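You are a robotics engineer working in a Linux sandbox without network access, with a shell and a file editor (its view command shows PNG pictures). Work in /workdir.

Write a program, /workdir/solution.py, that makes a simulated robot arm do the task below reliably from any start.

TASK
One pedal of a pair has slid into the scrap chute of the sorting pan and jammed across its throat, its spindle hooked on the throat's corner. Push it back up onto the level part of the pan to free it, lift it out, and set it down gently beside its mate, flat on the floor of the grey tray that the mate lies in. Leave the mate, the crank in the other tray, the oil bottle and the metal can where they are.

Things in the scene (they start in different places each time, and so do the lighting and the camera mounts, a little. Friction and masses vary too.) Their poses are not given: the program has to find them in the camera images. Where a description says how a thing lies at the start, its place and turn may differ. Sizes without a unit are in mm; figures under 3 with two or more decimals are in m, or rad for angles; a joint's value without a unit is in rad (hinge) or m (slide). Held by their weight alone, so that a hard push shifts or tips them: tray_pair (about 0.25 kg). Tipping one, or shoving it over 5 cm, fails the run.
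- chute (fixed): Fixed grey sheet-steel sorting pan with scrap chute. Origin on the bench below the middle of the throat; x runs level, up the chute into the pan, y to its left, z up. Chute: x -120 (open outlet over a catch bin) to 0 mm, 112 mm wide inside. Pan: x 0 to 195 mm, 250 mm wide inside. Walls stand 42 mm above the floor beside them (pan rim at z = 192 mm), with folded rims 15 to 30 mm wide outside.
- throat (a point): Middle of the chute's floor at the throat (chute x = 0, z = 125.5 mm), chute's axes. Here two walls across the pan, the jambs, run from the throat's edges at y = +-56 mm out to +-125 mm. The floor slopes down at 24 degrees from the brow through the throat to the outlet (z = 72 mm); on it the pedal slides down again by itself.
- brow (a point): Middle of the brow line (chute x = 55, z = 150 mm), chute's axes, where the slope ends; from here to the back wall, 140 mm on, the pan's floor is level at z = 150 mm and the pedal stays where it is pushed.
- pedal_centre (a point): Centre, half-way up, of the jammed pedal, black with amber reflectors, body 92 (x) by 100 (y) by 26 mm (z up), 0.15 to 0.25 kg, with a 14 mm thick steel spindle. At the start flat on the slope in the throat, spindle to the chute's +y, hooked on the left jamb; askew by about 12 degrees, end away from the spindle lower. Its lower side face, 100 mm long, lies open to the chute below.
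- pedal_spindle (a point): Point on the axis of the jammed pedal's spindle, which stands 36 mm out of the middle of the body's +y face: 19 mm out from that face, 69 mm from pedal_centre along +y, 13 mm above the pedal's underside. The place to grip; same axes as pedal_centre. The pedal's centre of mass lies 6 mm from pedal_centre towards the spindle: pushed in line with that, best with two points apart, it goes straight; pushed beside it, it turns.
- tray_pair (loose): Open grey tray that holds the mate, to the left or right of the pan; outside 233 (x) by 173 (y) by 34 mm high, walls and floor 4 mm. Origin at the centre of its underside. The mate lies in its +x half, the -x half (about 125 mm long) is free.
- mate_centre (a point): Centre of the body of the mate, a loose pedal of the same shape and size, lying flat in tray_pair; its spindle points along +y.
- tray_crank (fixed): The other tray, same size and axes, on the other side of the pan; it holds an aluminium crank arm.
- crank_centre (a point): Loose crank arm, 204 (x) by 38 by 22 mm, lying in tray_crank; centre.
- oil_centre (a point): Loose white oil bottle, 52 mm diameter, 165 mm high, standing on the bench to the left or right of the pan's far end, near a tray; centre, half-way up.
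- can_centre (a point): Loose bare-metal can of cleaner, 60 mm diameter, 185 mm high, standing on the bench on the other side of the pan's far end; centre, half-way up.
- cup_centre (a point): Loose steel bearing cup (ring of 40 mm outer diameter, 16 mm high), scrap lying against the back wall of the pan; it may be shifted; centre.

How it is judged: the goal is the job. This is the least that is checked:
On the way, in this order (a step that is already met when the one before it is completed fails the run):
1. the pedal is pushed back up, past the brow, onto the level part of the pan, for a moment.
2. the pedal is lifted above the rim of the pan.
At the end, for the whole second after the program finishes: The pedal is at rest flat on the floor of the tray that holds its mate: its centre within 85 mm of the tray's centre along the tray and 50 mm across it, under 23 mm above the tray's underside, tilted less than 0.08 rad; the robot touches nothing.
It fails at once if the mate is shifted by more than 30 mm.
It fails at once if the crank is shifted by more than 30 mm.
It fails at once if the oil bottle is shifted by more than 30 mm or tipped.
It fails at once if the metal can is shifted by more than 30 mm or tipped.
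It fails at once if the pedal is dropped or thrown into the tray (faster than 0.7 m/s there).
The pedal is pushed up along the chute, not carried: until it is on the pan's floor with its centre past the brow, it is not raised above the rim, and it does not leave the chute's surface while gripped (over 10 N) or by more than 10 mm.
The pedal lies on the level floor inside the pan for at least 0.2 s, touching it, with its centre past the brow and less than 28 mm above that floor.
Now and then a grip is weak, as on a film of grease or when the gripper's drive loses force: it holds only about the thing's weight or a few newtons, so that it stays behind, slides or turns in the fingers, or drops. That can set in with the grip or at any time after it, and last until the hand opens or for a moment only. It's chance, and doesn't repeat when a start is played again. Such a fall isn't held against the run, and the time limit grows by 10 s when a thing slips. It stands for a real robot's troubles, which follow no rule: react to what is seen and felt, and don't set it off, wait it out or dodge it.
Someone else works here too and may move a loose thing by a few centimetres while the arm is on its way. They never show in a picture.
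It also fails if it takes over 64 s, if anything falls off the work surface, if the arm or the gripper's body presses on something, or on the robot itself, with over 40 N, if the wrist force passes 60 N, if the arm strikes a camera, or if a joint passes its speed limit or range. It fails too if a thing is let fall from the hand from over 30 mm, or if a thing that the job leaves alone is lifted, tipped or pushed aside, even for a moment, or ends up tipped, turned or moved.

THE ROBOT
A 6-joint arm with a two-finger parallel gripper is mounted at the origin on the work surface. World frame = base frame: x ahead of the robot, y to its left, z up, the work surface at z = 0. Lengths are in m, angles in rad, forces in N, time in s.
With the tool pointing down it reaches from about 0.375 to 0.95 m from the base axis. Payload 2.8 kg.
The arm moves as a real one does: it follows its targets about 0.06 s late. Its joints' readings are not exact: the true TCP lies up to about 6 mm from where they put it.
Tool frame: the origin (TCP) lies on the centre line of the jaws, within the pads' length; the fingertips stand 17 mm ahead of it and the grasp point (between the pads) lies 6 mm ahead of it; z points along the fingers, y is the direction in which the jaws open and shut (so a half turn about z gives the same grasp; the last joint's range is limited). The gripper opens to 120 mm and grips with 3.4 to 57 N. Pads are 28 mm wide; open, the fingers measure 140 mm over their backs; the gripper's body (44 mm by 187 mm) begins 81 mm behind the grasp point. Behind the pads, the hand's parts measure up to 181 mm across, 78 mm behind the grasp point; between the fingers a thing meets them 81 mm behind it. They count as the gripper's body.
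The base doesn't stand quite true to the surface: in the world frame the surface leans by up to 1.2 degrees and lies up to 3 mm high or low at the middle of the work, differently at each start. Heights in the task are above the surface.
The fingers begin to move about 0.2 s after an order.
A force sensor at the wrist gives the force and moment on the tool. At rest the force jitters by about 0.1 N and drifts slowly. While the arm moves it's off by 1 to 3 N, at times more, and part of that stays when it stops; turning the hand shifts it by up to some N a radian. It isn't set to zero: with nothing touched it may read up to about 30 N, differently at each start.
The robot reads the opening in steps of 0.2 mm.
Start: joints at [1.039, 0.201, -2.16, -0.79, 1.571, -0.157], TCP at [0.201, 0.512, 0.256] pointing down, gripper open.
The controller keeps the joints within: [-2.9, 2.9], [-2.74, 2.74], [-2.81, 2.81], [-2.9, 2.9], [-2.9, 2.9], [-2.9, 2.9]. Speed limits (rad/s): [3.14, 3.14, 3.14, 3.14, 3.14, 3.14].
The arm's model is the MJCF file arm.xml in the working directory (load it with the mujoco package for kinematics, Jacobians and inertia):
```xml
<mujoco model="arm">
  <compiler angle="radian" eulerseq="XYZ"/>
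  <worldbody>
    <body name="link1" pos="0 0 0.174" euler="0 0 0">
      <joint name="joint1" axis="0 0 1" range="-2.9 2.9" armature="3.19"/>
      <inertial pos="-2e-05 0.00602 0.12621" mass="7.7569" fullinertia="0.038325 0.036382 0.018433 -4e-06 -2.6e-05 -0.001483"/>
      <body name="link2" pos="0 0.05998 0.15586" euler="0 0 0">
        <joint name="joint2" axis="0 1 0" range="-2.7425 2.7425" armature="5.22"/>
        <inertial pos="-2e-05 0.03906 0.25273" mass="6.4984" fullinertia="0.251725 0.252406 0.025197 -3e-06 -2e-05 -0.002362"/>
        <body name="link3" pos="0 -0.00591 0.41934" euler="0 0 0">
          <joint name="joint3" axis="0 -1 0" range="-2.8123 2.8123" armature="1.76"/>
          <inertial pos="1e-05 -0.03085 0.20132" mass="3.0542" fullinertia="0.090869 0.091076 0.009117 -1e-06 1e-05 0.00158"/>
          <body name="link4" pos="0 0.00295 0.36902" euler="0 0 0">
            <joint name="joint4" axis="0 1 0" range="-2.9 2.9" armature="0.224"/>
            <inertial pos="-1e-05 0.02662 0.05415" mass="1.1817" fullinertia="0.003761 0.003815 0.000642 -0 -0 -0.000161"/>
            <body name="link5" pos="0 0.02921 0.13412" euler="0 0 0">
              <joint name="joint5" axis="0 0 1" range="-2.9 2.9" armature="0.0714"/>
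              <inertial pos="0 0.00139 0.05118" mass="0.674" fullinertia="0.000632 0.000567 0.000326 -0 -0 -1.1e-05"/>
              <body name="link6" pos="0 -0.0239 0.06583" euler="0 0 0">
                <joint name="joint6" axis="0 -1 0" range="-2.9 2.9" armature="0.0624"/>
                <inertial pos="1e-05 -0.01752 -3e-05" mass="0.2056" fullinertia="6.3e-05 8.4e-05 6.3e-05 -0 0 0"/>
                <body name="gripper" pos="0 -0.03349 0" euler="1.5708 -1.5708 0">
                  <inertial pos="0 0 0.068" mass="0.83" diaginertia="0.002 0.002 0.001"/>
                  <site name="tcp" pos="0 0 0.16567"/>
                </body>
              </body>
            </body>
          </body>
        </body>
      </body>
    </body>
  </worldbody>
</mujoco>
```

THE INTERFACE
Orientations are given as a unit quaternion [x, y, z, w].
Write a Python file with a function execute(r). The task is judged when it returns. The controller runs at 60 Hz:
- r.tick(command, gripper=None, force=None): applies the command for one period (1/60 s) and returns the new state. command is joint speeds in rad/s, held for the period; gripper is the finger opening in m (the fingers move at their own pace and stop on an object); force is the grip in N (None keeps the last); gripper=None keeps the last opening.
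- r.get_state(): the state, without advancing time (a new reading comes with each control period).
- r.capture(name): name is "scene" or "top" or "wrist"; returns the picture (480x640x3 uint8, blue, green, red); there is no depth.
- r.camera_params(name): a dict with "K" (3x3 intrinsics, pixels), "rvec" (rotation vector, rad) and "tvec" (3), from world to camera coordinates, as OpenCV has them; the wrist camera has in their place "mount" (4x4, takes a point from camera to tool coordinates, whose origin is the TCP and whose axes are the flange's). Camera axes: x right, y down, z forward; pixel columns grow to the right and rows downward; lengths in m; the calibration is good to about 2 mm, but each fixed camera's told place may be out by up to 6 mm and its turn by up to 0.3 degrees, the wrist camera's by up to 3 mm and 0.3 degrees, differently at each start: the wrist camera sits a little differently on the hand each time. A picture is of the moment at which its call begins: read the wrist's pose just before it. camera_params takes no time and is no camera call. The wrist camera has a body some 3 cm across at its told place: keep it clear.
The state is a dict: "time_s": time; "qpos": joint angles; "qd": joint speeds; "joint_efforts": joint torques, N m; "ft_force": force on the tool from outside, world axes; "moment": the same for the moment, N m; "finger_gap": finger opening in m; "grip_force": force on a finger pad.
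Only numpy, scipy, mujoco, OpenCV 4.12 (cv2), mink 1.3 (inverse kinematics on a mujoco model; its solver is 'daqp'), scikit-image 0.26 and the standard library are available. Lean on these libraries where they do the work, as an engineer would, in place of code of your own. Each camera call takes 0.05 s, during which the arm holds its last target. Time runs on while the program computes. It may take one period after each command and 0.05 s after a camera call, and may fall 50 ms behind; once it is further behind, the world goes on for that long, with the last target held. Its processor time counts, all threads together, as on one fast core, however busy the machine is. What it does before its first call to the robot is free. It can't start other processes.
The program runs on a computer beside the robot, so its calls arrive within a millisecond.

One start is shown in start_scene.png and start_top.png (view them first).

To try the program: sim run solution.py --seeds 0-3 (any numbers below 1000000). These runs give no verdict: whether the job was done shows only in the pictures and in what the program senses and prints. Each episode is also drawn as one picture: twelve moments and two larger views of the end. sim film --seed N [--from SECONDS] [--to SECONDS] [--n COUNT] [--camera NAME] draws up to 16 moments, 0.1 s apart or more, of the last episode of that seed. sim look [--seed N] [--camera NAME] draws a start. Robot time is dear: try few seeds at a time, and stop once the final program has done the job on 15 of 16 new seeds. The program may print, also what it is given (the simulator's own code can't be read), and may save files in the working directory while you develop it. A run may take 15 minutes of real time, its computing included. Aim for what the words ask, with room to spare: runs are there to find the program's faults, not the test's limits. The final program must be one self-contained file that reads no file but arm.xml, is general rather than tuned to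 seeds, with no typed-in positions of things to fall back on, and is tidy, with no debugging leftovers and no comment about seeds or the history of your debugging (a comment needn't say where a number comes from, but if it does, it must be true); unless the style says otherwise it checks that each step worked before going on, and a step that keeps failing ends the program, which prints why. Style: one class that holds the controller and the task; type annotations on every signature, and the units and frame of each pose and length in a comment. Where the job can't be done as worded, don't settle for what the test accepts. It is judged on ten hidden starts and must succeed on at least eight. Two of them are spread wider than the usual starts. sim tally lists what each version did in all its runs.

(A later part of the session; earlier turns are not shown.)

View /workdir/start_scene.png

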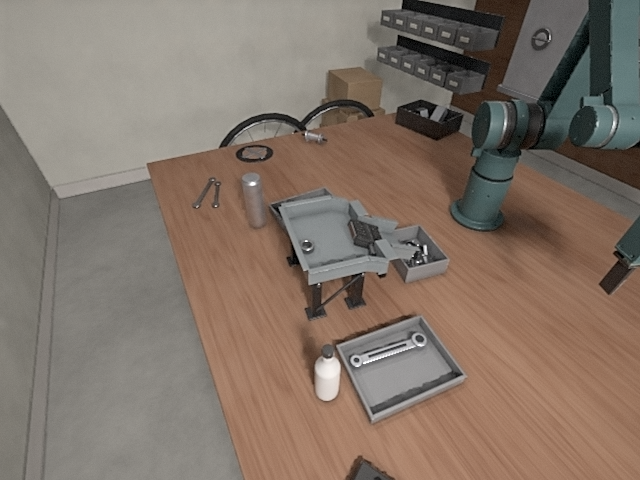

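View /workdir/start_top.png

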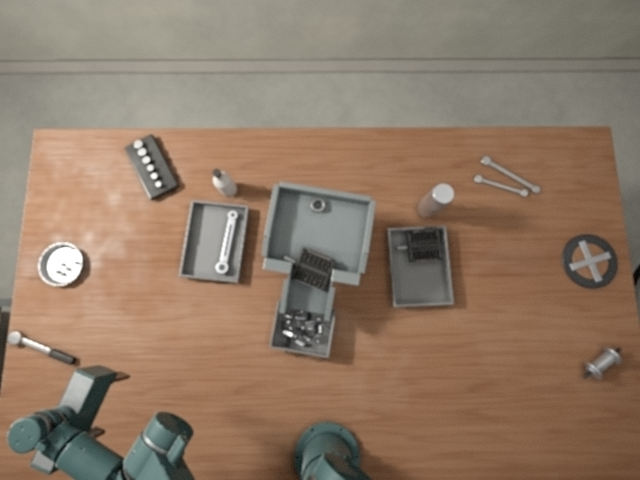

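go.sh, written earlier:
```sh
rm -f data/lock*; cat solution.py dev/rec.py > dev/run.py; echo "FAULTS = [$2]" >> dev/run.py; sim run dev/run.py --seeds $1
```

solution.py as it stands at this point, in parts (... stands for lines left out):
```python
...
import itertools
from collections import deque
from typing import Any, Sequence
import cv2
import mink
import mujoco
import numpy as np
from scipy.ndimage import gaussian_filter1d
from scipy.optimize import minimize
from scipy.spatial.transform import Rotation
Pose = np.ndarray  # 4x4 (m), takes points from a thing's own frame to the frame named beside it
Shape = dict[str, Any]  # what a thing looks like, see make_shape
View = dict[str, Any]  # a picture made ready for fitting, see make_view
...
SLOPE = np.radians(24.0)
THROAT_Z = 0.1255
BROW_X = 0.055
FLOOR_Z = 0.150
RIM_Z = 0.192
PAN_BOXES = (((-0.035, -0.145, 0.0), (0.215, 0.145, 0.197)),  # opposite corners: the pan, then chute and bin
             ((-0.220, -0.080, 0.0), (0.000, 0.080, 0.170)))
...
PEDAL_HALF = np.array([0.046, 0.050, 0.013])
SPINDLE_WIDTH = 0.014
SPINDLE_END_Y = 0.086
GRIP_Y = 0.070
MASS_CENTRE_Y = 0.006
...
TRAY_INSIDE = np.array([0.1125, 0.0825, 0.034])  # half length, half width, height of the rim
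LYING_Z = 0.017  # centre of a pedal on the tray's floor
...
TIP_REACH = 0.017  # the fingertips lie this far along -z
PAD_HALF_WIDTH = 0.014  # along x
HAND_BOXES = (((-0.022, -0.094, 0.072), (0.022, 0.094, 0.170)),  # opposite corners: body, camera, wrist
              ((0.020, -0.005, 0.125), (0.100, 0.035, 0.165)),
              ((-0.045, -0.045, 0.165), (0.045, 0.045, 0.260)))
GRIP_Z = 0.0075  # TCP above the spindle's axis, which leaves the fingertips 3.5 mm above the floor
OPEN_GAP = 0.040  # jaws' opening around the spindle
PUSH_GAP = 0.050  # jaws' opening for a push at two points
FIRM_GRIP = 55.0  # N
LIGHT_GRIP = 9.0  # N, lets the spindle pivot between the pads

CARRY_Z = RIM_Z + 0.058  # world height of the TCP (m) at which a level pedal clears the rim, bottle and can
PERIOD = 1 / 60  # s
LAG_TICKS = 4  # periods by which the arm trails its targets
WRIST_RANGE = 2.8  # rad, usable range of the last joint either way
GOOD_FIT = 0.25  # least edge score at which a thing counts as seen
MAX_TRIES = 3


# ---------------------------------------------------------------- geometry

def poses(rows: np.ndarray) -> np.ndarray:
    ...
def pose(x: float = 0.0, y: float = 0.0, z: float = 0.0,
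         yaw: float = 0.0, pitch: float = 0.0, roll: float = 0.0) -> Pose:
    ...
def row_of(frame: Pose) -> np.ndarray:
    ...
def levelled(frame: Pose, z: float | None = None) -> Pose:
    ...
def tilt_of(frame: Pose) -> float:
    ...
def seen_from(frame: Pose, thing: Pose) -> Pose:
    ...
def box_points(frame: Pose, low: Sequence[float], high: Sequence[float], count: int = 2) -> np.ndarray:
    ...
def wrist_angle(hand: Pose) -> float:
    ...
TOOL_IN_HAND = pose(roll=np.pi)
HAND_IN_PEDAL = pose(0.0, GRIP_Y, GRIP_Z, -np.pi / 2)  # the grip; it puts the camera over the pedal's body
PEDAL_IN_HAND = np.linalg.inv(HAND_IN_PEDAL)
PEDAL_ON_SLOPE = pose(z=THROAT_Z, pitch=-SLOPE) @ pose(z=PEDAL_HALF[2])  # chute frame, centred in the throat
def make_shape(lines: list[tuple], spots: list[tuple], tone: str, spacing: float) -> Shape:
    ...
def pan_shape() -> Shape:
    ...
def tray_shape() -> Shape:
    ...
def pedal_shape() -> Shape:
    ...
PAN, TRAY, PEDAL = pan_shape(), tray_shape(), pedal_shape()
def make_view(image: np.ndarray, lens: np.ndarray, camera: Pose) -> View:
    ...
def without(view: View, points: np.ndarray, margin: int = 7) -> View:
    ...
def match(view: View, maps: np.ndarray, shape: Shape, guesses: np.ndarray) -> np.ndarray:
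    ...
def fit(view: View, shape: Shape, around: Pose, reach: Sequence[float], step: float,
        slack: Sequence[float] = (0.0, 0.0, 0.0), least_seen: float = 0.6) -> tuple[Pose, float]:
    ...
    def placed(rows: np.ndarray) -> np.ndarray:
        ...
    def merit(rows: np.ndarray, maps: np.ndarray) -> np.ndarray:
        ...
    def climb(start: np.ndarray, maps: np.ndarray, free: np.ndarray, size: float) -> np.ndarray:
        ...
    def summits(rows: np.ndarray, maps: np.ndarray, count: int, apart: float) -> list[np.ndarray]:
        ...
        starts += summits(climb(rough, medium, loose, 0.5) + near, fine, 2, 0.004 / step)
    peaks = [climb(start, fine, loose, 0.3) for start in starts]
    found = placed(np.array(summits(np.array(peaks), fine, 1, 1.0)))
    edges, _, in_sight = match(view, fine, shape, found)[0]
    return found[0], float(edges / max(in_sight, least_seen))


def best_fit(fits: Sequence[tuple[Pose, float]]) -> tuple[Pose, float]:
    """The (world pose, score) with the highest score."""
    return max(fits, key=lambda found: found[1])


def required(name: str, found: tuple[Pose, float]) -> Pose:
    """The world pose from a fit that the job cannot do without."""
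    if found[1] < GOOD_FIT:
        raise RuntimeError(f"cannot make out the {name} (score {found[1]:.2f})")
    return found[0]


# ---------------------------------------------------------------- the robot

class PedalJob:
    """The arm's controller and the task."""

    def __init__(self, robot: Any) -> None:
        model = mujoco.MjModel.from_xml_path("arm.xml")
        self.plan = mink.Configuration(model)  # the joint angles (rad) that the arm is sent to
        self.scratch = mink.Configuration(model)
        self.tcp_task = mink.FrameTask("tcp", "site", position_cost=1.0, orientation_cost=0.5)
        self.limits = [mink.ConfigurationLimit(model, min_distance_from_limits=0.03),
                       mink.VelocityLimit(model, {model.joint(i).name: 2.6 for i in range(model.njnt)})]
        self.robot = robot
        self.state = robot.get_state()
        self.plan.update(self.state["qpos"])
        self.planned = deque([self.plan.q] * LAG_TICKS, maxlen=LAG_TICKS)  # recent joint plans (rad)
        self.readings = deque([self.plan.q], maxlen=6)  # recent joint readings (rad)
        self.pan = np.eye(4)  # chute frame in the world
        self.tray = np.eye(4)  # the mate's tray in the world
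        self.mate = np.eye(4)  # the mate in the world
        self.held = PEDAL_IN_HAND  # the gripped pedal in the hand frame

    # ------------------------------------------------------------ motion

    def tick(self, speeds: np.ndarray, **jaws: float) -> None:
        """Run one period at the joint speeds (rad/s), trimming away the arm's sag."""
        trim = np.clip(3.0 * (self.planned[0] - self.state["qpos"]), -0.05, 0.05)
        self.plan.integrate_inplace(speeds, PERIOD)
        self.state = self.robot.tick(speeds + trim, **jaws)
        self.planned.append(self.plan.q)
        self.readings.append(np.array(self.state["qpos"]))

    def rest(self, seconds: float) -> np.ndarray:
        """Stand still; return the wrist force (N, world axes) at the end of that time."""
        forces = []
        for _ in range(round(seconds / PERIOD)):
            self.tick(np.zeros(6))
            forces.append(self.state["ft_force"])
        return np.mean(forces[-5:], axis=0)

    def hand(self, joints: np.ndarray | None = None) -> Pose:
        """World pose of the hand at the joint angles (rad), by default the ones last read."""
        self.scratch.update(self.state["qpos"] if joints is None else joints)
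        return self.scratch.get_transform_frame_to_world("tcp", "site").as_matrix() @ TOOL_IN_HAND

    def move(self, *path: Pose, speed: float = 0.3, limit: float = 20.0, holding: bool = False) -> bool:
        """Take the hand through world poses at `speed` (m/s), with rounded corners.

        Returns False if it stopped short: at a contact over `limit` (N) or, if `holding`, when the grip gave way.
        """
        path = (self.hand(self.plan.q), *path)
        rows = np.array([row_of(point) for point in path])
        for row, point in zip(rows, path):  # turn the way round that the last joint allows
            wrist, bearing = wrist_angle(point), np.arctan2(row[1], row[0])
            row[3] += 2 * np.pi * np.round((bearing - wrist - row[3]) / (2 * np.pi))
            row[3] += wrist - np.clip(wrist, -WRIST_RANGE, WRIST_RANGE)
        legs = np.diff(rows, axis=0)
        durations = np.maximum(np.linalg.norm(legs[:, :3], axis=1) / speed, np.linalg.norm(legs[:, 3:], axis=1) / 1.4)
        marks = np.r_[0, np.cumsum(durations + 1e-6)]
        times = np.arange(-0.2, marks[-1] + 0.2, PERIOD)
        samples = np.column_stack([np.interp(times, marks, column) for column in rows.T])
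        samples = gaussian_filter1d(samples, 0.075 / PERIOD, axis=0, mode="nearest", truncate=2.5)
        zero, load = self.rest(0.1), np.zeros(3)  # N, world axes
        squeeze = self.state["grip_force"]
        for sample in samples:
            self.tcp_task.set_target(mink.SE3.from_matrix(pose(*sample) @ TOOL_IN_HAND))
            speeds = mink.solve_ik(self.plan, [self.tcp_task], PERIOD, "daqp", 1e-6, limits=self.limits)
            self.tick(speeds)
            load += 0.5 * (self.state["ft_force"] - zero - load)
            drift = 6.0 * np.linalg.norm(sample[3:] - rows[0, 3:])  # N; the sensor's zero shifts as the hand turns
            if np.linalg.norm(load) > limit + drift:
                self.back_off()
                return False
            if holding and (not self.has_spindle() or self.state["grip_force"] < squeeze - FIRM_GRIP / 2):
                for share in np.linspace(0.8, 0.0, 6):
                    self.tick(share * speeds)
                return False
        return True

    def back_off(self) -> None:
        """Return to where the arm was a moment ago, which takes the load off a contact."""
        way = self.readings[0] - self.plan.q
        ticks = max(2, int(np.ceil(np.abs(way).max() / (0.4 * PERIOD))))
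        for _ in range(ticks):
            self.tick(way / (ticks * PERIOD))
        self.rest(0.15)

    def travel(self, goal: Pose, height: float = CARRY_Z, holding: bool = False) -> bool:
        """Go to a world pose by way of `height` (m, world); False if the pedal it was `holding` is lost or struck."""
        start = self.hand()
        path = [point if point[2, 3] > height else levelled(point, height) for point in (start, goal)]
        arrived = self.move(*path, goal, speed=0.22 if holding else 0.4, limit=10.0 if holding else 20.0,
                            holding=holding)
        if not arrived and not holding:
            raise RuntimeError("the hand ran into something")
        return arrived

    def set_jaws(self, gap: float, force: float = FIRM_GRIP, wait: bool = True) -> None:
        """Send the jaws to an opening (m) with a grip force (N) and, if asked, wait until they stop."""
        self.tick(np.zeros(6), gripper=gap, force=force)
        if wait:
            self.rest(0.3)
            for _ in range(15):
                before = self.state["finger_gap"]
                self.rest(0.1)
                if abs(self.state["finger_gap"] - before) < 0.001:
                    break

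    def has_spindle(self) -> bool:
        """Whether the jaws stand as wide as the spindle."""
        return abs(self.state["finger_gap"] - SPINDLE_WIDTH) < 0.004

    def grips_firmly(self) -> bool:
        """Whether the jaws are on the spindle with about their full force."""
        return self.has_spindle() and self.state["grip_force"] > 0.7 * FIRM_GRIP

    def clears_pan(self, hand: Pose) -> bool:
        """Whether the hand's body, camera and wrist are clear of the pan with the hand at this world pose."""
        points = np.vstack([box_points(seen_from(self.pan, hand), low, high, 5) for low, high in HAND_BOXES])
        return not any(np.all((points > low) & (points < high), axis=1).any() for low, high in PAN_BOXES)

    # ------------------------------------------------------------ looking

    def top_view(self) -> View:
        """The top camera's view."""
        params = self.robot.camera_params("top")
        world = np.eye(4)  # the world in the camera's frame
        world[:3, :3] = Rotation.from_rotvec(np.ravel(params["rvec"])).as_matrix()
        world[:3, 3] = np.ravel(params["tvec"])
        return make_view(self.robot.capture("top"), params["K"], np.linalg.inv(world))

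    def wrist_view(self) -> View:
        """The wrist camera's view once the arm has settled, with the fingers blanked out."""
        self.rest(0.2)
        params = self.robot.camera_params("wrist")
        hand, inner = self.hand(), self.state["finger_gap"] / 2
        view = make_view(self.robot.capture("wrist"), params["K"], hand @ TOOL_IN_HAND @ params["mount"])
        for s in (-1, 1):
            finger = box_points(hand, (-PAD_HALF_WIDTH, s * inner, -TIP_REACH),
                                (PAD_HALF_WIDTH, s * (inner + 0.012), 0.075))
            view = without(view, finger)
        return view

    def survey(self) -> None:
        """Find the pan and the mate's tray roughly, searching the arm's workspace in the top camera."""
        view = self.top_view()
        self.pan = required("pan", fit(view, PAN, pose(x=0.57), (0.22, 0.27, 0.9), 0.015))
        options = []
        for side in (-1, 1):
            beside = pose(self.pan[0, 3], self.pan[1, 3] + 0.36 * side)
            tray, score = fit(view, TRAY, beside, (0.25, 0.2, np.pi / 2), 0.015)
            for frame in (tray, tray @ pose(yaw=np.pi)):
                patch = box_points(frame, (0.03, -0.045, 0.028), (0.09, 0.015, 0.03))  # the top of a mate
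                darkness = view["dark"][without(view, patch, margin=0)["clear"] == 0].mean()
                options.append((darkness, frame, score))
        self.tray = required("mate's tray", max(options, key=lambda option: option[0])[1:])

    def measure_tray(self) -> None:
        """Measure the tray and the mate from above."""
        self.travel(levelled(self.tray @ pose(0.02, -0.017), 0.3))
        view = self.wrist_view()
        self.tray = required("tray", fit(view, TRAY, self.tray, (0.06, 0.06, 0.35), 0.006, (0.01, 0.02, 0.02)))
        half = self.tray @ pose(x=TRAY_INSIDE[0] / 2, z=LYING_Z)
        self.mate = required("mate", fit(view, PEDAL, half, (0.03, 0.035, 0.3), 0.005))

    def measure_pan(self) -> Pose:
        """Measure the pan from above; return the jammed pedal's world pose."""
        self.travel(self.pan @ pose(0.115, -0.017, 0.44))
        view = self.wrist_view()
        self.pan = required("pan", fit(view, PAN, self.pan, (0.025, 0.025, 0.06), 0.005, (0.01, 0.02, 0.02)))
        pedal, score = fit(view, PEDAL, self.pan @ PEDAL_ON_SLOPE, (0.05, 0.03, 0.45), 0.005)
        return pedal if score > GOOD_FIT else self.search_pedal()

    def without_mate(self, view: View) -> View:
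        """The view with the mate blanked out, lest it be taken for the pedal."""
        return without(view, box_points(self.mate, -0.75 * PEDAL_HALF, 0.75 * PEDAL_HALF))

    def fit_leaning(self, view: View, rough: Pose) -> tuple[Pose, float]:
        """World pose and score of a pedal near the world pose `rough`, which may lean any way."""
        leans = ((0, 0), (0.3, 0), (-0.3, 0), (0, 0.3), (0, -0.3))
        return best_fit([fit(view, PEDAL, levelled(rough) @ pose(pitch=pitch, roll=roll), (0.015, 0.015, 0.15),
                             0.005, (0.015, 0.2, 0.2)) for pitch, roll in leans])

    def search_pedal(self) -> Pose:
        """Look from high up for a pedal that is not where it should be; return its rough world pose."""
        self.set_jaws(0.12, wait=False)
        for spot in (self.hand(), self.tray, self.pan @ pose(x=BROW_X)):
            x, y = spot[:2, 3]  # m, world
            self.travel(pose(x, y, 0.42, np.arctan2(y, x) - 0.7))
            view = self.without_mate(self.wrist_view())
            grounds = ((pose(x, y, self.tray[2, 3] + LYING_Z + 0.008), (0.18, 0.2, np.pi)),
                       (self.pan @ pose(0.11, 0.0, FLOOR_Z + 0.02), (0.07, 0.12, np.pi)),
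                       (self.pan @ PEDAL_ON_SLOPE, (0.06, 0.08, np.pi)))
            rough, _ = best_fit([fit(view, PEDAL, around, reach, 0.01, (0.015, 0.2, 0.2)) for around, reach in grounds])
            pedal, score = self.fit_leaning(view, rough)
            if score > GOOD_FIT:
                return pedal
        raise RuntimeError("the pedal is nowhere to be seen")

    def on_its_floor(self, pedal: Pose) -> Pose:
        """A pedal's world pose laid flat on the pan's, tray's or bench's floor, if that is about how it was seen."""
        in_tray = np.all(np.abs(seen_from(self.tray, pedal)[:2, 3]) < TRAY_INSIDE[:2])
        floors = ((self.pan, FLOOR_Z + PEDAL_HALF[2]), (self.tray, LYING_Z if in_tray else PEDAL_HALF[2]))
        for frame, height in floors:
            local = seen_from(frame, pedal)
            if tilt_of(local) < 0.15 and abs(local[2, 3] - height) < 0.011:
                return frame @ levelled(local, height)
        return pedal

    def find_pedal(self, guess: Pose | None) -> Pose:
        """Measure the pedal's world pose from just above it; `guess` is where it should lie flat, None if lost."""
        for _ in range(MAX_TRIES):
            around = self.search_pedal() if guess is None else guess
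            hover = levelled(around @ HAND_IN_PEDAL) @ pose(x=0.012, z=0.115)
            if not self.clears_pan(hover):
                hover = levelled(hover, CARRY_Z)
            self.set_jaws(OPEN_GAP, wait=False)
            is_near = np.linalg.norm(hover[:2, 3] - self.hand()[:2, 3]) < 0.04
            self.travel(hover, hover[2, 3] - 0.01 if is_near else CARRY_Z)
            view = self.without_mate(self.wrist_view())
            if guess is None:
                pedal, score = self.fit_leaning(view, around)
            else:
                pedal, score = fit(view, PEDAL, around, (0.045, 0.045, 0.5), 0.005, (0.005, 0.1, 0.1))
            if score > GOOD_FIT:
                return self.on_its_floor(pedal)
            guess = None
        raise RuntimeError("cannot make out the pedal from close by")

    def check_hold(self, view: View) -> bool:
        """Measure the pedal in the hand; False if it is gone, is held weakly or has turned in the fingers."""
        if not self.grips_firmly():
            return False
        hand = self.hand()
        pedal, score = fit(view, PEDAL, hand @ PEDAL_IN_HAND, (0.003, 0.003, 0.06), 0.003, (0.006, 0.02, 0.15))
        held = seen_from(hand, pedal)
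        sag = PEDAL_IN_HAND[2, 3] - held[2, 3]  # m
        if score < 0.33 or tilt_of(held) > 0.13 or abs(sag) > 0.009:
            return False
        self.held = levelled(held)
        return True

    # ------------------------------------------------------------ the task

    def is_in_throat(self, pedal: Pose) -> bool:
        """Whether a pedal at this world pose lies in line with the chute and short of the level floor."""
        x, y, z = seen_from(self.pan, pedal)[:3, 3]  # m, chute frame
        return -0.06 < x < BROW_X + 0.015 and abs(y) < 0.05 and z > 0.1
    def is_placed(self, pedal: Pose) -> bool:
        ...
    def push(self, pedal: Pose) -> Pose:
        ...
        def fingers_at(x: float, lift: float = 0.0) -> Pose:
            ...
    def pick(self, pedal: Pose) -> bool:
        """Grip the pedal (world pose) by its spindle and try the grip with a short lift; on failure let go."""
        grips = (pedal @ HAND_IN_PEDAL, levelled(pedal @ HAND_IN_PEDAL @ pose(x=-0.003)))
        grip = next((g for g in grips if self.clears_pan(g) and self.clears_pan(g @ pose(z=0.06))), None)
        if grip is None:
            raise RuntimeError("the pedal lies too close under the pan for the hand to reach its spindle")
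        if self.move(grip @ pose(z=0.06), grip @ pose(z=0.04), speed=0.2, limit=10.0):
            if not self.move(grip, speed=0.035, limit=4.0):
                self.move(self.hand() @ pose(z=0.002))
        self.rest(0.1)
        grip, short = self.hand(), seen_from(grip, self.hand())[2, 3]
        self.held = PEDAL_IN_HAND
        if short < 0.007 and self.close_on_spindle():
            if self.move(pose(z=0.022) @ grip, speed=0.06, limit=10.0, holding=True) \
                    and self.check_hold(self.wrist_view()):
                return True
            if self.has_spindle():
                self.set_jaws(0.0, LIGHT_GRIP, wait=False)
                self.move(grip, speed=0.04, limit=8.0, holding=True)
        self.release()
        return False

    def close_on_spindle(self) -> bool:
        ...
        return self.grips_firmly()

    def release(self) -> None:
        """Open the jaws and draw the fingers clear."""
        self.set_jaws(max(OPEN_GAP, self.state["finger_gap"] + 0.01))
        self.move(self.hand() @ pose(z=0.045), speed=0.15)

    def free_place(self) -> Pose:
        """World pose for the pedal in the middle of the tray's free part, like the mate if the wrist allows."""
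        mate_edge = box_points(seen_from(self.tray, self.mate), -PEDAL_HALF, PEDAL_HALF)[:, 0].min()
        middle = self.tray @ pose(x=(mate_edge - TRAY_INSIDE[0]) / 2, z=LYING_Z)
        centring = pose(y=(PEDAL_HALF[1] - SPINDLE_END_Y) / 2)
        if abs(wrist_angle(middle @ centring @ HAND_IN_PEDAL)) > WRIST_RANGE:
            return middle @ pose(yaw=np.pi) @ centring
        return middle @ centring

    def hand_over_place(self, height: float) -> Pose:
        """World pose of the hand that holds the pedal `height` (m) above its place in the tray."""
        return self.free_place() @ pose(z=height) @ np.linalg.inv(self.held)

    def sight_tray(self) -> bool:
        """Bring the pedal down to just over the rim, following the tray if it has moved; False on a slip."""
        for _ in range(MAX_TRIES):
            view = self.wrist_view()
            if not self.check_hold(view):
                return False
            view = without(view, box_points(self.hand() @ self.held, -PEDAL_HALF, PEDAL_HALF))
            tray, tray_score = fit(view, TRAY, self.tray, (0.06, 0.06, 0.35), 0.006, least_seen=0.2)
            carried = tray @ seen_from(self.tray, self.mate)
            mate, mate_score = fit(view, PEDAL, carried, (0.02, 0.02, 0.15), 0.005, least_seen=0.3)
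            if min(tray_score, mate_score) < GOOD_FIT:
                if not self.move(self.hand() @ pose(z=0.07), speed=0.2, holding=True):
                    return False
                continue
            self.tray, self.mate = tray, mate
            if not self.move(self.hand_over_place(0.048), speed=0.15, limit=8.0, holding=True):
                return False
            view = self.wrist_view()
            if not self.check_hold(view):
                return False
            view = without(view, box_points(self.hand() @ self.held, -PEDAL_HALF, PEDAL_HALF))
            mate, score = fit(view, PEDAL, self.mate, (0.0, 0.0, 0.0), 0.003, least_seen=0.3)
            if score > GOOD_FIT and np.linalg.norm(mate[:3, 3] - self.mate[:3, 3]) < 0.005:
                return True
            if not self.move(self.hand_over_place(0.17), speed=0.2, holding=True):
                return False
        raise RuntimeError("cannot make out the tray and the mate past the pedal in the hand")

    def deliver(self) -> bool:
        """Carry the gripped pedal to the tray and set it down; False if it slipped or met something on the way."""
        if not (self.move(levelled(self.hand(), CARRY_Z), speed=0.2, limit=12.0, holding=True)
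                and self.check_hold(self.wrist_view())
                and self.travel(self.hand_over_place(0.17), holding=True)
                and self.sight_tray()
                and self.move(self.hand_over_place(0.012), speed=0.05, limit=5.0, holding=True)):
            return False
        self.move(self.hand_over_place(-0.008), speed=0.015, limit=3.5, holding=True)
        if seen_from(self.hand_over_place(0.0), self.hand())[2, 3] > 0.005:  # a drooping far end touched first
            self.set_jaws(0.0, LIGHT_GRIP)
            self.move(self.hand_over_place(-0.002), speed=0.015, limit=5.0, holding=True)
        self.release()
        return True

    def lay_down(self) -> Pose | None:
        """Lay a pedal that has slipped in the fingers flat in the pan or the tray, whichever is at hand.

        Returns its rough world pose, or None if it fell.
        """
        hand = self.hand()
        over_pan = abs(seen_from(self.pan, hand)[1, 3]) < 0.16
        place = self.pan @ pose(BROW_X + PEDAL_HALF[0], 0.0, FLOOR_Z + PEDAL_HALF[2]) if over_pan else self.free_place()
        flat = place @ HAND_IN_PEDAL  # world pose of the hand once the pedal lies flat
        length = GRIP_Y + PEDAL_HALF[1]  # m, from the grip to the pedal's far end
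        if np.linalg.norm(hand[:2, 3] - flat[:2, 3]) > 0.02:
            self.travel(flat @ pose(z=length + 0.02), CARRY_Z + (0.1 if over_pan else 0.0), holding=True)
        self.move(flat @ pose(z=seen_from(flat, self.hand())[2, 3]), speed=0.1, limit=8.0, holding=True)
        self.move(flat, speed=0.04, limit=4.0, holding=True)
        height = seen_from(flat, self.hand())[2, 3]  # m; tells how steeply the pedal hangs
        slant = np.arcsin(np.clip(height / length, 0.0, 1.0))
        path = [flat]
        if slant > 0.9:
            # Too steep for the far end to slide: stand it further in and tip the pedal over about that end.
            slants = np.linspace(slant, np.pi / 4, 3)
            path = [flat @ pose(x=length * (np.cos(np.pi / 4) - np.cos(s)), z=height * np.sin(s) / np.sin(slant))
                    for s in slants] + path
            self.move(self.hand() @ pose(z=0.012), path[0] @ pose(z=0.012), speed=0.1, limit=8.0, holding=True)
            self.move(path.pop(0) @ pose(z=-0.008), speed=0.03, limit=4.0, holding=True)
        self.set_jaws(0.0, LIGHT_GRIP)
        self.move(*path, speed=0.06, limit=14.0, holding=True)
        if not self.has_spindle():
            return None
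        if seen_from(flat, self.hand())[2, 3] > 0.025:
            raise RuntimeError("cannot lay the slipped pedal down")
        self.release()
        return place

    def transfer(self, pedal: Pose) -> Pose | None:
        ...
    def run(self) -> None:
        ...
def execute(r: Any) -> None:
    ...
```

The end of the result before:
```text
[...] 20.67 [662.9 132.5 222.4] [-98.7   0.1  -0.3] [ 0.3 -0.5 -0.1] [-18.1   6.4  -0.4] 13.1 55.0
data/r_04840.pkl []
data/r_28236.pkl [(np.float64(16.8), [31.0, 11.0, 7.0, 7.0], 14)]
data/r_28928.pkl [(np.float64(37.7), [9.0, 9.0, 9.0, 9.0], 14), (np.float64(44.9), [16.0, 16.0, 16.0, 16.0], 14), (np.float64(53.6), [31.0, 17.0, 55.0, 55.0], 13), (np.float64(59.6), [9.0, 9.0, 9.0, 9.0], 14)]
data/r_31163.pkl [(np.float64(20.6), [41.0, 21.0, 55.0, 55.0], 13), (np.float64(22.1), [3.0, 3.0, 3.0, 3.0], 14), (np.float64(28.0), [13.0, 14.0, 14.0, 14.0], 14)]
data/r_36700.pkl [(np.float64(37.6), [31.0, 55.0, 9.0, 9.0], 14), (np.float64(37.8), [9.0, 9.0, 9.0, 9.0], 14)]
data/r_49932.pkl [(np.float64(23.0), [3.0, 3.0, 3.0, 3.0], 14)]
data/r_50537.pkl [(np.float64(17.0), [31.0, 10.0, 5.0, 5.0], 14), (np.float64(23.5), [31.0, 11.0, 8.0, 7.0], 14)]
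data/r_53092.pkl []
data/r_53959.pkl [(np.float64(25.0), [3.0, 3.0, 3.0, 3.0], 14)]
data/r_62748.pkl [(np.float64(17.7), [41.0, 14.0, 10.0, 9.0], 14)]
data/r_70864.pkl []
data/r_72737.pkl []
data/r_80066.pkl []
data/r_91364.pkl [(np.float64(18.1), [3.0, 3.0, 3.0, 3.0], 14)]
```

```bash
cd /workdir; python - <<'E'
s=open('solution.py').read()
def rep(a,b):
    global s
    assert s.count(a)==1,(a,s.count(a)); s=s.replace(a,b)
def between(a,b,new):
    global s
    i=s.index(a); j=s.index(b,i); s=s[:i]+new+s[j:]
rep("at a contact over `limit` (N) or, if `holding`, when the grip gave way.","when opposed by over `limit` (N) or, if `holding`, if the grip gave way.")
rep('''        for sample in samples:
''','''        for sample, heading in zip(samples, np.gradient(samples[:, :3], axis=0)):
''')
rep('''            if np.linalg.norm(load) > limit + drift:
''','''            opposing = -load @ heading / (np.linalg.norm(heading) + 1e-12)
            if max(opposing, np.linalg.norm(load) - 15.0) > limit + drift:
''')
rep("WRIST_RANGE = 2.8 ","WRIST_RANGE = 2.82 ")
between("    def fit_leaning","    def on_its_floor",'''    def fit_leaning(self, view: View, rough: Pose) -> tuple[Pose, float]:
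        """World pose and score of a pedal near the world pose `rough`, which may lean any way."""
        leans = ((0.3, 0.0), (-0.3, 0.0), (0.0, 0.3), (0.0, -0.3))  # pitch and roll, rad
        starts = [rough] + [levelled(rough) @ pose(z=0.008, pitch=pitch, roll=roll) for pitch, roll in leans]
        return best_pedal([fit(view, PEDAL, start, (0.01, 0.01, 0.1), 0.005, (0.012, 0.15, 0.15)) for start in starts])

    def search_pedal(self) -> Pose:
        """Look from high up for a pedal that is not where it should be; return its rough world pose."""
        self.set_jaws(0.12, wait=False)
        for spot in (self.hand() @ PEDAL_IN_HAND, self.tray, self.pan @ pose(x=BROW_X)):
            x, y = spot[:2, 3]  # m, world
            self.travel(pose(x, y, 0.42, row_of(self.hand())[3]) @ pose(x=0.05))
            view = self.without_mate(self.wrist_view())
            grounds = ((pose(x, y, self.tray[2, 3] + LYING_Z + 0.005), (0.16, 0.2, np.pi)),
                       (self.pan @ pose(0.11, 0.0, FLOOR_Z + 0.02), (0.07, 0.12, np.pi)),
                       (self.pan @ PEDAL_ON_SLOPE, (0.06, 0.07, np.pi)))
            pedal, score = best_pedal([fit(view, PEDAL, around, reach, 0.011, (0.01, 0.1, 0.1))
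                                       for around, reach in grounds])
            if score > GOOD_FIT:
                return pedal
        raise RuntimeError("the pedal is nowhere to be seen")

''')
between("def best_fit","def required",'''def best_pedal(fits: Sequence[tuple[Pose, float]]) -> tuple[Pose, float]:
    """The best (world pose, score); a steep one counts for nothing, as a model seen edge-on fits any line."""
    return max(((found, score if tilt_of(found) < 0.6 else 0.0) for found, score in fits), key=lambda item: item[1])


''')
rep("GOOD_FIT = 0.25","GOOD_FIT = 0.3")
between("        hand = self.hand()\n        pedal, score = fit(view, PEDAL, hand @ PEDAL_IN_HAND","    # ------------------------------------------------------------ the task",'''        hand, depth = self.hand(), self.held[2, 3]
        around = hand @ levelled(PEDAL_IN_HAND, depth)
        pedal, score = fit(view, PEDAL, around, (0.003, 0.003, 0.06), 0.003, (0.006, 0.02, 0.15))
        held = seen_from(hand, pedal)
        if score < GOOD_FIT or tilt_of(held) > 0.14 or abs(held[2, 3] - depth) > 0.01:
            return False
        self.held = levelled(held, depth)
        return True

    def past_pedal(self, view: View) -> View:
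        """The view with the pedal in the hand blanked out."""
        return without(view, box_points(self.hand() @ self.held, -PEDAL_HALF, PEDAL_HALF))

    def track_tray(self, view: View) -> bool:
        """Measure the tray and the mate anew past the pedal in the hand; False if they cannot be made out."""
        view = self.past_pedal(view)
        tray, tray_score = fit(view, TRAY, self.tray, (0.06, 0.06, 0.35), 0.006, least_seen=0.2)
        carried_along = tray @ seen_from(self.tray, self.mate)
        mate, mate_score = fit(view, PEDAL, carried_along, (0.03, 0.03, 0.25), 0.005, least_seen=0.3)
        if min(tray_score, mate_score) < GOOD_FIT:
            return False
        self.tray, self.mate = tray, mate
        return True

    def mate_has_stayed(self, view: View) -> bool:
        """Whether the mate, seen past the pedal in the hand, is still where it was measured."""
        mate, score = fit(self.past_pedal(view), PEDAL, self.mate, (0.0, 0.0, 0.0), 0.003, least_seen=0.3)
        return score > GOOD_FIT and np.linalg.norm(mate[:3, 3] - self.mate[:3, 3]) < 0.005

''')
rep("        self.held = PEDAL_IN_HAND\n        if short","        self.held = pose(z=-short) @ PEDAL_IN_HAND\n        if short")
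between("    def free_place","    def hand_over_place",'''    def free_place(self) -> Pose:
        """World pose for the pedal in the middle of the tray's free part, as square to it as the wrist allows."""
        mate_edge = box_points(seen_from(self.tray, self.mate), -PEDAL_HALF, PEDAL_HALF)[:, 0].min()
        middle = self.tray @ pose(x=(mate_edge - TRAY_INSIDE[0]) / 2, z=LYING_Z)
        centring = pose(y=(PEDAL_HALF[1] - SPINDLE_END_Y) / 2)
        wrist = wrist_angle(middle @ centring @ HAND_IN_PEDAL)
        return middle @ pose(yaw=wrist - np.clip(wrist, -WRIST_RANGE, WRIST_RANGE)) @ centring

''')
between("    def sight_tray","    def deliver",'''    def line_up(self) -> bool:
        """Bring the pedal down to just over the tray's rim, following the tray if it has moved; False on a slip."""
        for attempt in range(1, MAX_TRIES + 2):
            view = self.wrist_view()
            if not self.check_hold(view):
                return False
            if self.track_tray(view):
                if not self.move(self.hand_over_place(0.17), self.hand_over_place(0.048),
                                 speed=0.15, limit=8.0, holding=True):
                    return False
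                view = self.wrist_view()
                if not self.check_hold(view):
                    return False
                if self.mate_has_stayed(view):
                    return True
            # From higher up and further over the mate, the pedal hides less of the tray.
            if not self.move(self.hand_over_place(0.17 + 0.03 * attempt) @ pose(y=0.025), speed=0.2, holding=True):
                return False
        raise RuntimeError("cannot make out the tray and the mate past the pedal in the hand")

''')
rep("self.sight_tray()","self.line_up()")
between("        hand = self.hand()\n        over_pan","        self.move(flat, speed=0.04",'''        length = GRIP_Y + PEDAL_HALF[1]  # m, from the grip to the pedal's far end
        over_pan = abs(seen_from(self.pan, self.hand())[1, 3]) < 0.16
        place = self.pan @ pose(BROW_X + PEDAL_HALF[0], 0.0, FLOOR_Z + PEDAL_HALF[2]) if over_pan else self.free_place()
        if np.linalg.norm((place @ HAND_IN_PEDAL - self.hand())[:2, 3]) > 0.025:
            self.travel(place @ HAND_IN_PEDAL @ pose(z=length + 0.03), CARRY_Z + 0.1 * over_pan, holding=True)
        if not over_pan and self.hand()[2, 3] > length and self.track_tray(self.wrist_view()):
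            place = self.free_place()
        flat = place @ np.linalg.inv(self.held) @ pose(z=0.002)  # world pose of the hand once the pedal lies flat
        self.move(flat @ pose(z=seen_from(flat, self.hand())[2, 3]), speed=0.1, limit=8.0, holding=True)
''')
rep("self.move(flat, speed=0.04, limit=4.0, holding=True)","self.move(flat, speed=0.045, limit=4.0, holding=True)")
open('solution.py','w').write(s)
s=open('dev/rec.py').read()
s+='''
_mt = PedalJob.measure_tray
def _m(self):
    _mt(self)
    if SHIFT:
        rng = np.random.default_rng(); a = rng.uniform(0, 6.28); D = self.tray @ pose(.04*np.cos(a), .04*np.sin(a), 0, rng.uniform(-.15, .15)) @ np.linalg.inv(self.tray)
        print("  belief shifted", np.round((D@self.tray - self.tray)[:2,3]*1e3)); self.tray, self.mate = D @ self.tray, D @ self.mate
PedalJob.measure_tray = _m
SHIFT = False
'''
open('dev/rec.py','w').write(s)
E
sed -i 's/; sim run/; echo "SHIFT = ${3:-False}" >> dev\/run.py; sim run/' dev/go.sh
sh dev/go.sh 14-17 "(4.2,0.05,0.0,3.4),(5.2,0.16,0.0,3.4),(3.2,0.2,0.0,5),(99,0.4,0.025,55)" True
```

```text
seed 14: ran (49.62 s, 3.18 s of it while the program computed)
  peaks (forces smoothed over 0.04 s; joint_speed as a share of its limit): {'wrist_N': 7.55, 'joint_speed': 0.51}
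  printed:
    tag 61677 (3.2, 0.2, 0.0, 5)
      belief shifted [-38.  14.]
      in tray [115.2 335.9 135.6] [ -4.3 -23.3   5.5] in pan [ -3.9  -2.4 138. ] mate [ 59.8 -13.7  17. ]
      in tray [217.5 361.7 160.5] [ 8.9  0.1 -0. ] in pan [101.2   6.6 163. ] mate [ 59.8 -13.7  17. ]
    The grip feels weak; taking a fresh hold.
      21.1 v4 pedal [640.   -1.7 186.4] [10.9 -1.2  2.1] d [-0.6  0.1 -3.2] 0.51
      22.3 v5 pedal [639.4  -1.4 240.3] [10.9 -0.4  2.8] d [-0.5  0.1 -3.4] 0.5
    The pedal slipped or met something on the way; recovering it.
      26.9 stop at [627.5  63.3 263.1] gap 12.9
      31.7 v7 pedal [643.3  -8.1 165.6] [11.1 -1.4 -0.8] d [ 1.7 -1.4 -1.2] 0.53
      in tray [220.3 354.1 160.5] [ 9.1  0.1 -0. ] in pan [102.7  -1.4 163. ] mate [ 59.8 -13.7  17. ]
      36.4 v8 pedal [643.1  -9.5 187.9] [10.9 -1.2  1.9] d [-0.5  0.7 -2.2] 0.5
      37.5 v9 pedal [642.5  -9.4 241.5] [10.9 -0.4  2.5] d [-0.5  0.6 -2.1] 0.5
      40.7 v10 pedal [ 385.1 -389.7  186.9] [ 2.1 -1.3  2. ] d [-0.6  0.7 -2.1] 0.52
      40.7 v10 tray  [ 479.2 -384.8    5.6] [-1.9 -1.  -0.3] d [ 40.3 -15.6  -0. ] 0.58
      40.7 v10 pedal [ 534.1 -400.4   23.7] [-2.3 -1.  -0.3] d [-4.  -0.2 -0. ] 0.54
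      42.9 v11 pedal [ 424.9 -400.4   66.3] [-2.1 -1.4  2.2] d [-0.6  0.7 -2.4] 0.52
      42.9 v11 pedal [ 533.9 -400.6   23.7] [-2.3 -1.  -0.3] d [-0.2 -0.2  0. ] 0.54
      45.6 stop at [ 429.8 -332.    28. ] gap 13.1
      48.0 v12 pedal [ 426.8 -401.6   22.8] [-1.6  1.5 -2.1] d [ 0.1 -0.7  1.1] 0.54
      in tray [-51.5 -18.7  17. ] [0.3 0.  0. ] in pan [-188.8 -343.6   19. ] mate [ 55.7 -13.9  17. ]
    Done: the pedal lies flat in the tray beside its mate.
seed 15: ran (32.79 s, 2.84 s of it while the program computed)
  peaks (forces smoothed over 0.04 s; joint_speed as a share of its limit): {'wrist_N': 6.06, 'joint_speed': 0.52}
  printed:
    tag 83723 (99, 0.4, 0.025, 55)
      belief shifted [-29.  28.]
      in tray [ 18.7 344.1 138.8] [-14.1 -23.4   5.4] in pan [ -3.9  -1.9 138. ] mate [ 59.4 -13.8  17. ]
      in tray [127.2 347.  163.7] [-0.3  0.  -0.1] in pan [104.6   2.  163. ] mate [ 59.4 -13.8  17. ]
      20.8 v5 pedal [618.6 -16.9 240.6] [-14.8   0.    3. ] d [ 2.7 -0.4 -3. ] 0.53
      23.8 v6 pedal [ 353.1 -325.   178.2] [-14.1  -0.6   4.2] d [ 2.7 -0.4 -2.6] 0.56
      23.8 v6 tray  [ 440.5 -351.5   -3.3] [-8.1 -0.4  0.7] d [ 38.6 -24.1   0. ] 0.51
      23.8 v6 pedal [ 495.9 -373.7   13.9] [-5.9 -0.4  0.7] d [-1.3 -0.1 -0. ] 0.5
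      26.1 v7 pedal [ 386.1 -362.1   57.3] [-8.2 -0.6  3.2] d [ 2.7 -0.5 -2.7] 0.57
      26.1 v7 pedal [ 495.7 -374.    13.9] [-5.9 -0.4  0.7] d [-0.2 -0.3  0. ] 0.51
      28.8 stop at [ 394.7 -292.2   20.5] gap 13.1
      31.2 v8 pedal [ 388.3 -362.6   12.2] [-7.8 -2.5  0.9] d [ 1.2 -0.1 -0.9] 0.59
      in tray [-50.  -18.1  17. ] [0.4 0.  0. ] in pan [ -27.7 -393.4   15.4] mate [ 58.1 -14.   17. ]
    Done: the pedal lies flat in the tray beside its mate.
seed 16: ran (42.71 s, 2.98 s of it while the program computed)
  peaks (forces smoothed over 0.04 s; joint_speed as a share of its limit): {'wrist_N': 5.28, 'joint_speed': 0.53}
  printed:
    tag 58076 (4.2, 0.05, 0.0, 3.4)
      belief shifted [-40.   1.]
      in tray [ 67.  327.7 137.4] [-20.2 -23.3   5.2] in pan [ -3.6  -2.4 138.1] mate [ 62.4 -19.7  17. ]
      in tray [172.9 324.2 162. ] [-7.1  0.2 -0.1] in pan [101.9   6.7 163. ] mate [ 62.4 -19.7  17. ]
    The pedal slipped or met something on the way; recovering it.
      25.1 v6 pedal [ 587.6 -116.9  170.6] [-5.2 -1.3 -0.8] d [-0.4  3.7 -0.6] 0.55
      in tray [171.3 321.4 162. ] [-6.9  0.2 -0.1] in pan [100.6   3.7 163. ] mate [ 62.4 -19.7  17. ]
      29.8 v7 pedal [ 588.1 -118.2  192.6] [-5.6 -0.6  2. ] d [ 0.4  0.4 -1.9] 0.51
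      30.9 v8 pedal [ 587.6 -118.   241.3] [-5.6 -0.3  2.8] d [ 0.4  0.5 -2.1] 0.49
      33.8 v9 pedal [ 377.4 -462.9  195.2] [ 1.8 -0.6  1.9] d [ 0.4  0.4 -1.8] 0.52
      33.8 v9 tray  [ 466.7 -445.2   12.2] [ 7.6 -0.1 -0.6] d [40.1 -1.6  0. ] 0.48
      33.8 v9 pedal [ 531.  -456.5   29.6] [ 6.9 -0.1 -0.6] d [-0.2 -0.2  0. ] 0.52
      36.0 v10 pedal [ 419.1 -469.    74.3] [ 7.5 -0.7  2.1] d [ 0.4  0.4 -2.2] 0.52
      36.0 v10 pedal [ 530.9 -455.9   29.5] [ 6.9 -0.1 -0.6] d [-0.   0.6 -0. ] 0.53
      38.7 stop at [ 410.9 -401.4   35. ] gap 13.1
      41.1 v11 pedal [ 420.9 -470.7   28.6] [ 7.7 -2.7  0. ] d [-0.3 -1.3 -0.7] 0.57
      in tray [-48.7 -19.3  17. ] [ 0.1  0.  -0. ] in pan [ -33.9 -361.9   16.8] mate [ 62.3 -19.9  17. ]
    Done: the pedal lies flat in the tray beside its mate.
seed 17: ran (31.92 s, 2.26 s of it while the program computed)
  peaks (forces smoothed over 0.04 s; joint_speed as a share of its limit): {'wrist_N': 24.43, 'joint_speed': 0.55}
  printed:
    tag 36815 (5.2, 0.16, 0.0, 3.4)
      belief shifted [19. 35.]
      in tray [-125.4 -520.7  135.5] [-21.5 -23.1   5.5] in pan [ -4.7  -2.  137.7] mate [ 58.7 -17.7  17. ]
      in tray [ -18.9 -529.2  160.2] [-8.   0.3 -0.1] in pan [101.9   3.8 163. ] mate [ 58.7 -17.7  17. ]
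      22.8 v6 pedal [525.9 365.  244. ] [7.6 0.3 2.4] d [-2.5 -1.3  3.6] 0.09
    The pedal slipped or met something on the way; recovering it.
      23.1 v7 tray  [556.8 370.7  11.3] [ 4.9 -1.   0.5] d [-24.2 -36.2  -0. ] 0.65
      23.1 v7 pedal [616.9 357.5  29.1] [ 5.5 -1.   0.5] d [ 0.3 -0.5  0. ] 0.55
      26.7 stop at [499.7 417.4 150.1] gap 12.9
      28.7 stop at [503.5 373.7 149.3] gap 12.9
      30.4 stop at [503.4 412.1 132. ] gap 13.7
    Stopped: cannot lay the slipped pedal down.
seed 14 drawn, picture: /workdir/pics/film_22_14.png
seed 15 drawn, picture: /workdir/pics/film_22_15.png
seed 16 drawn, picture: /workdir/pics/film_22_16.png
seed 17 drawn, picture: /workdir/pics/film_22_17.png
4 run
```

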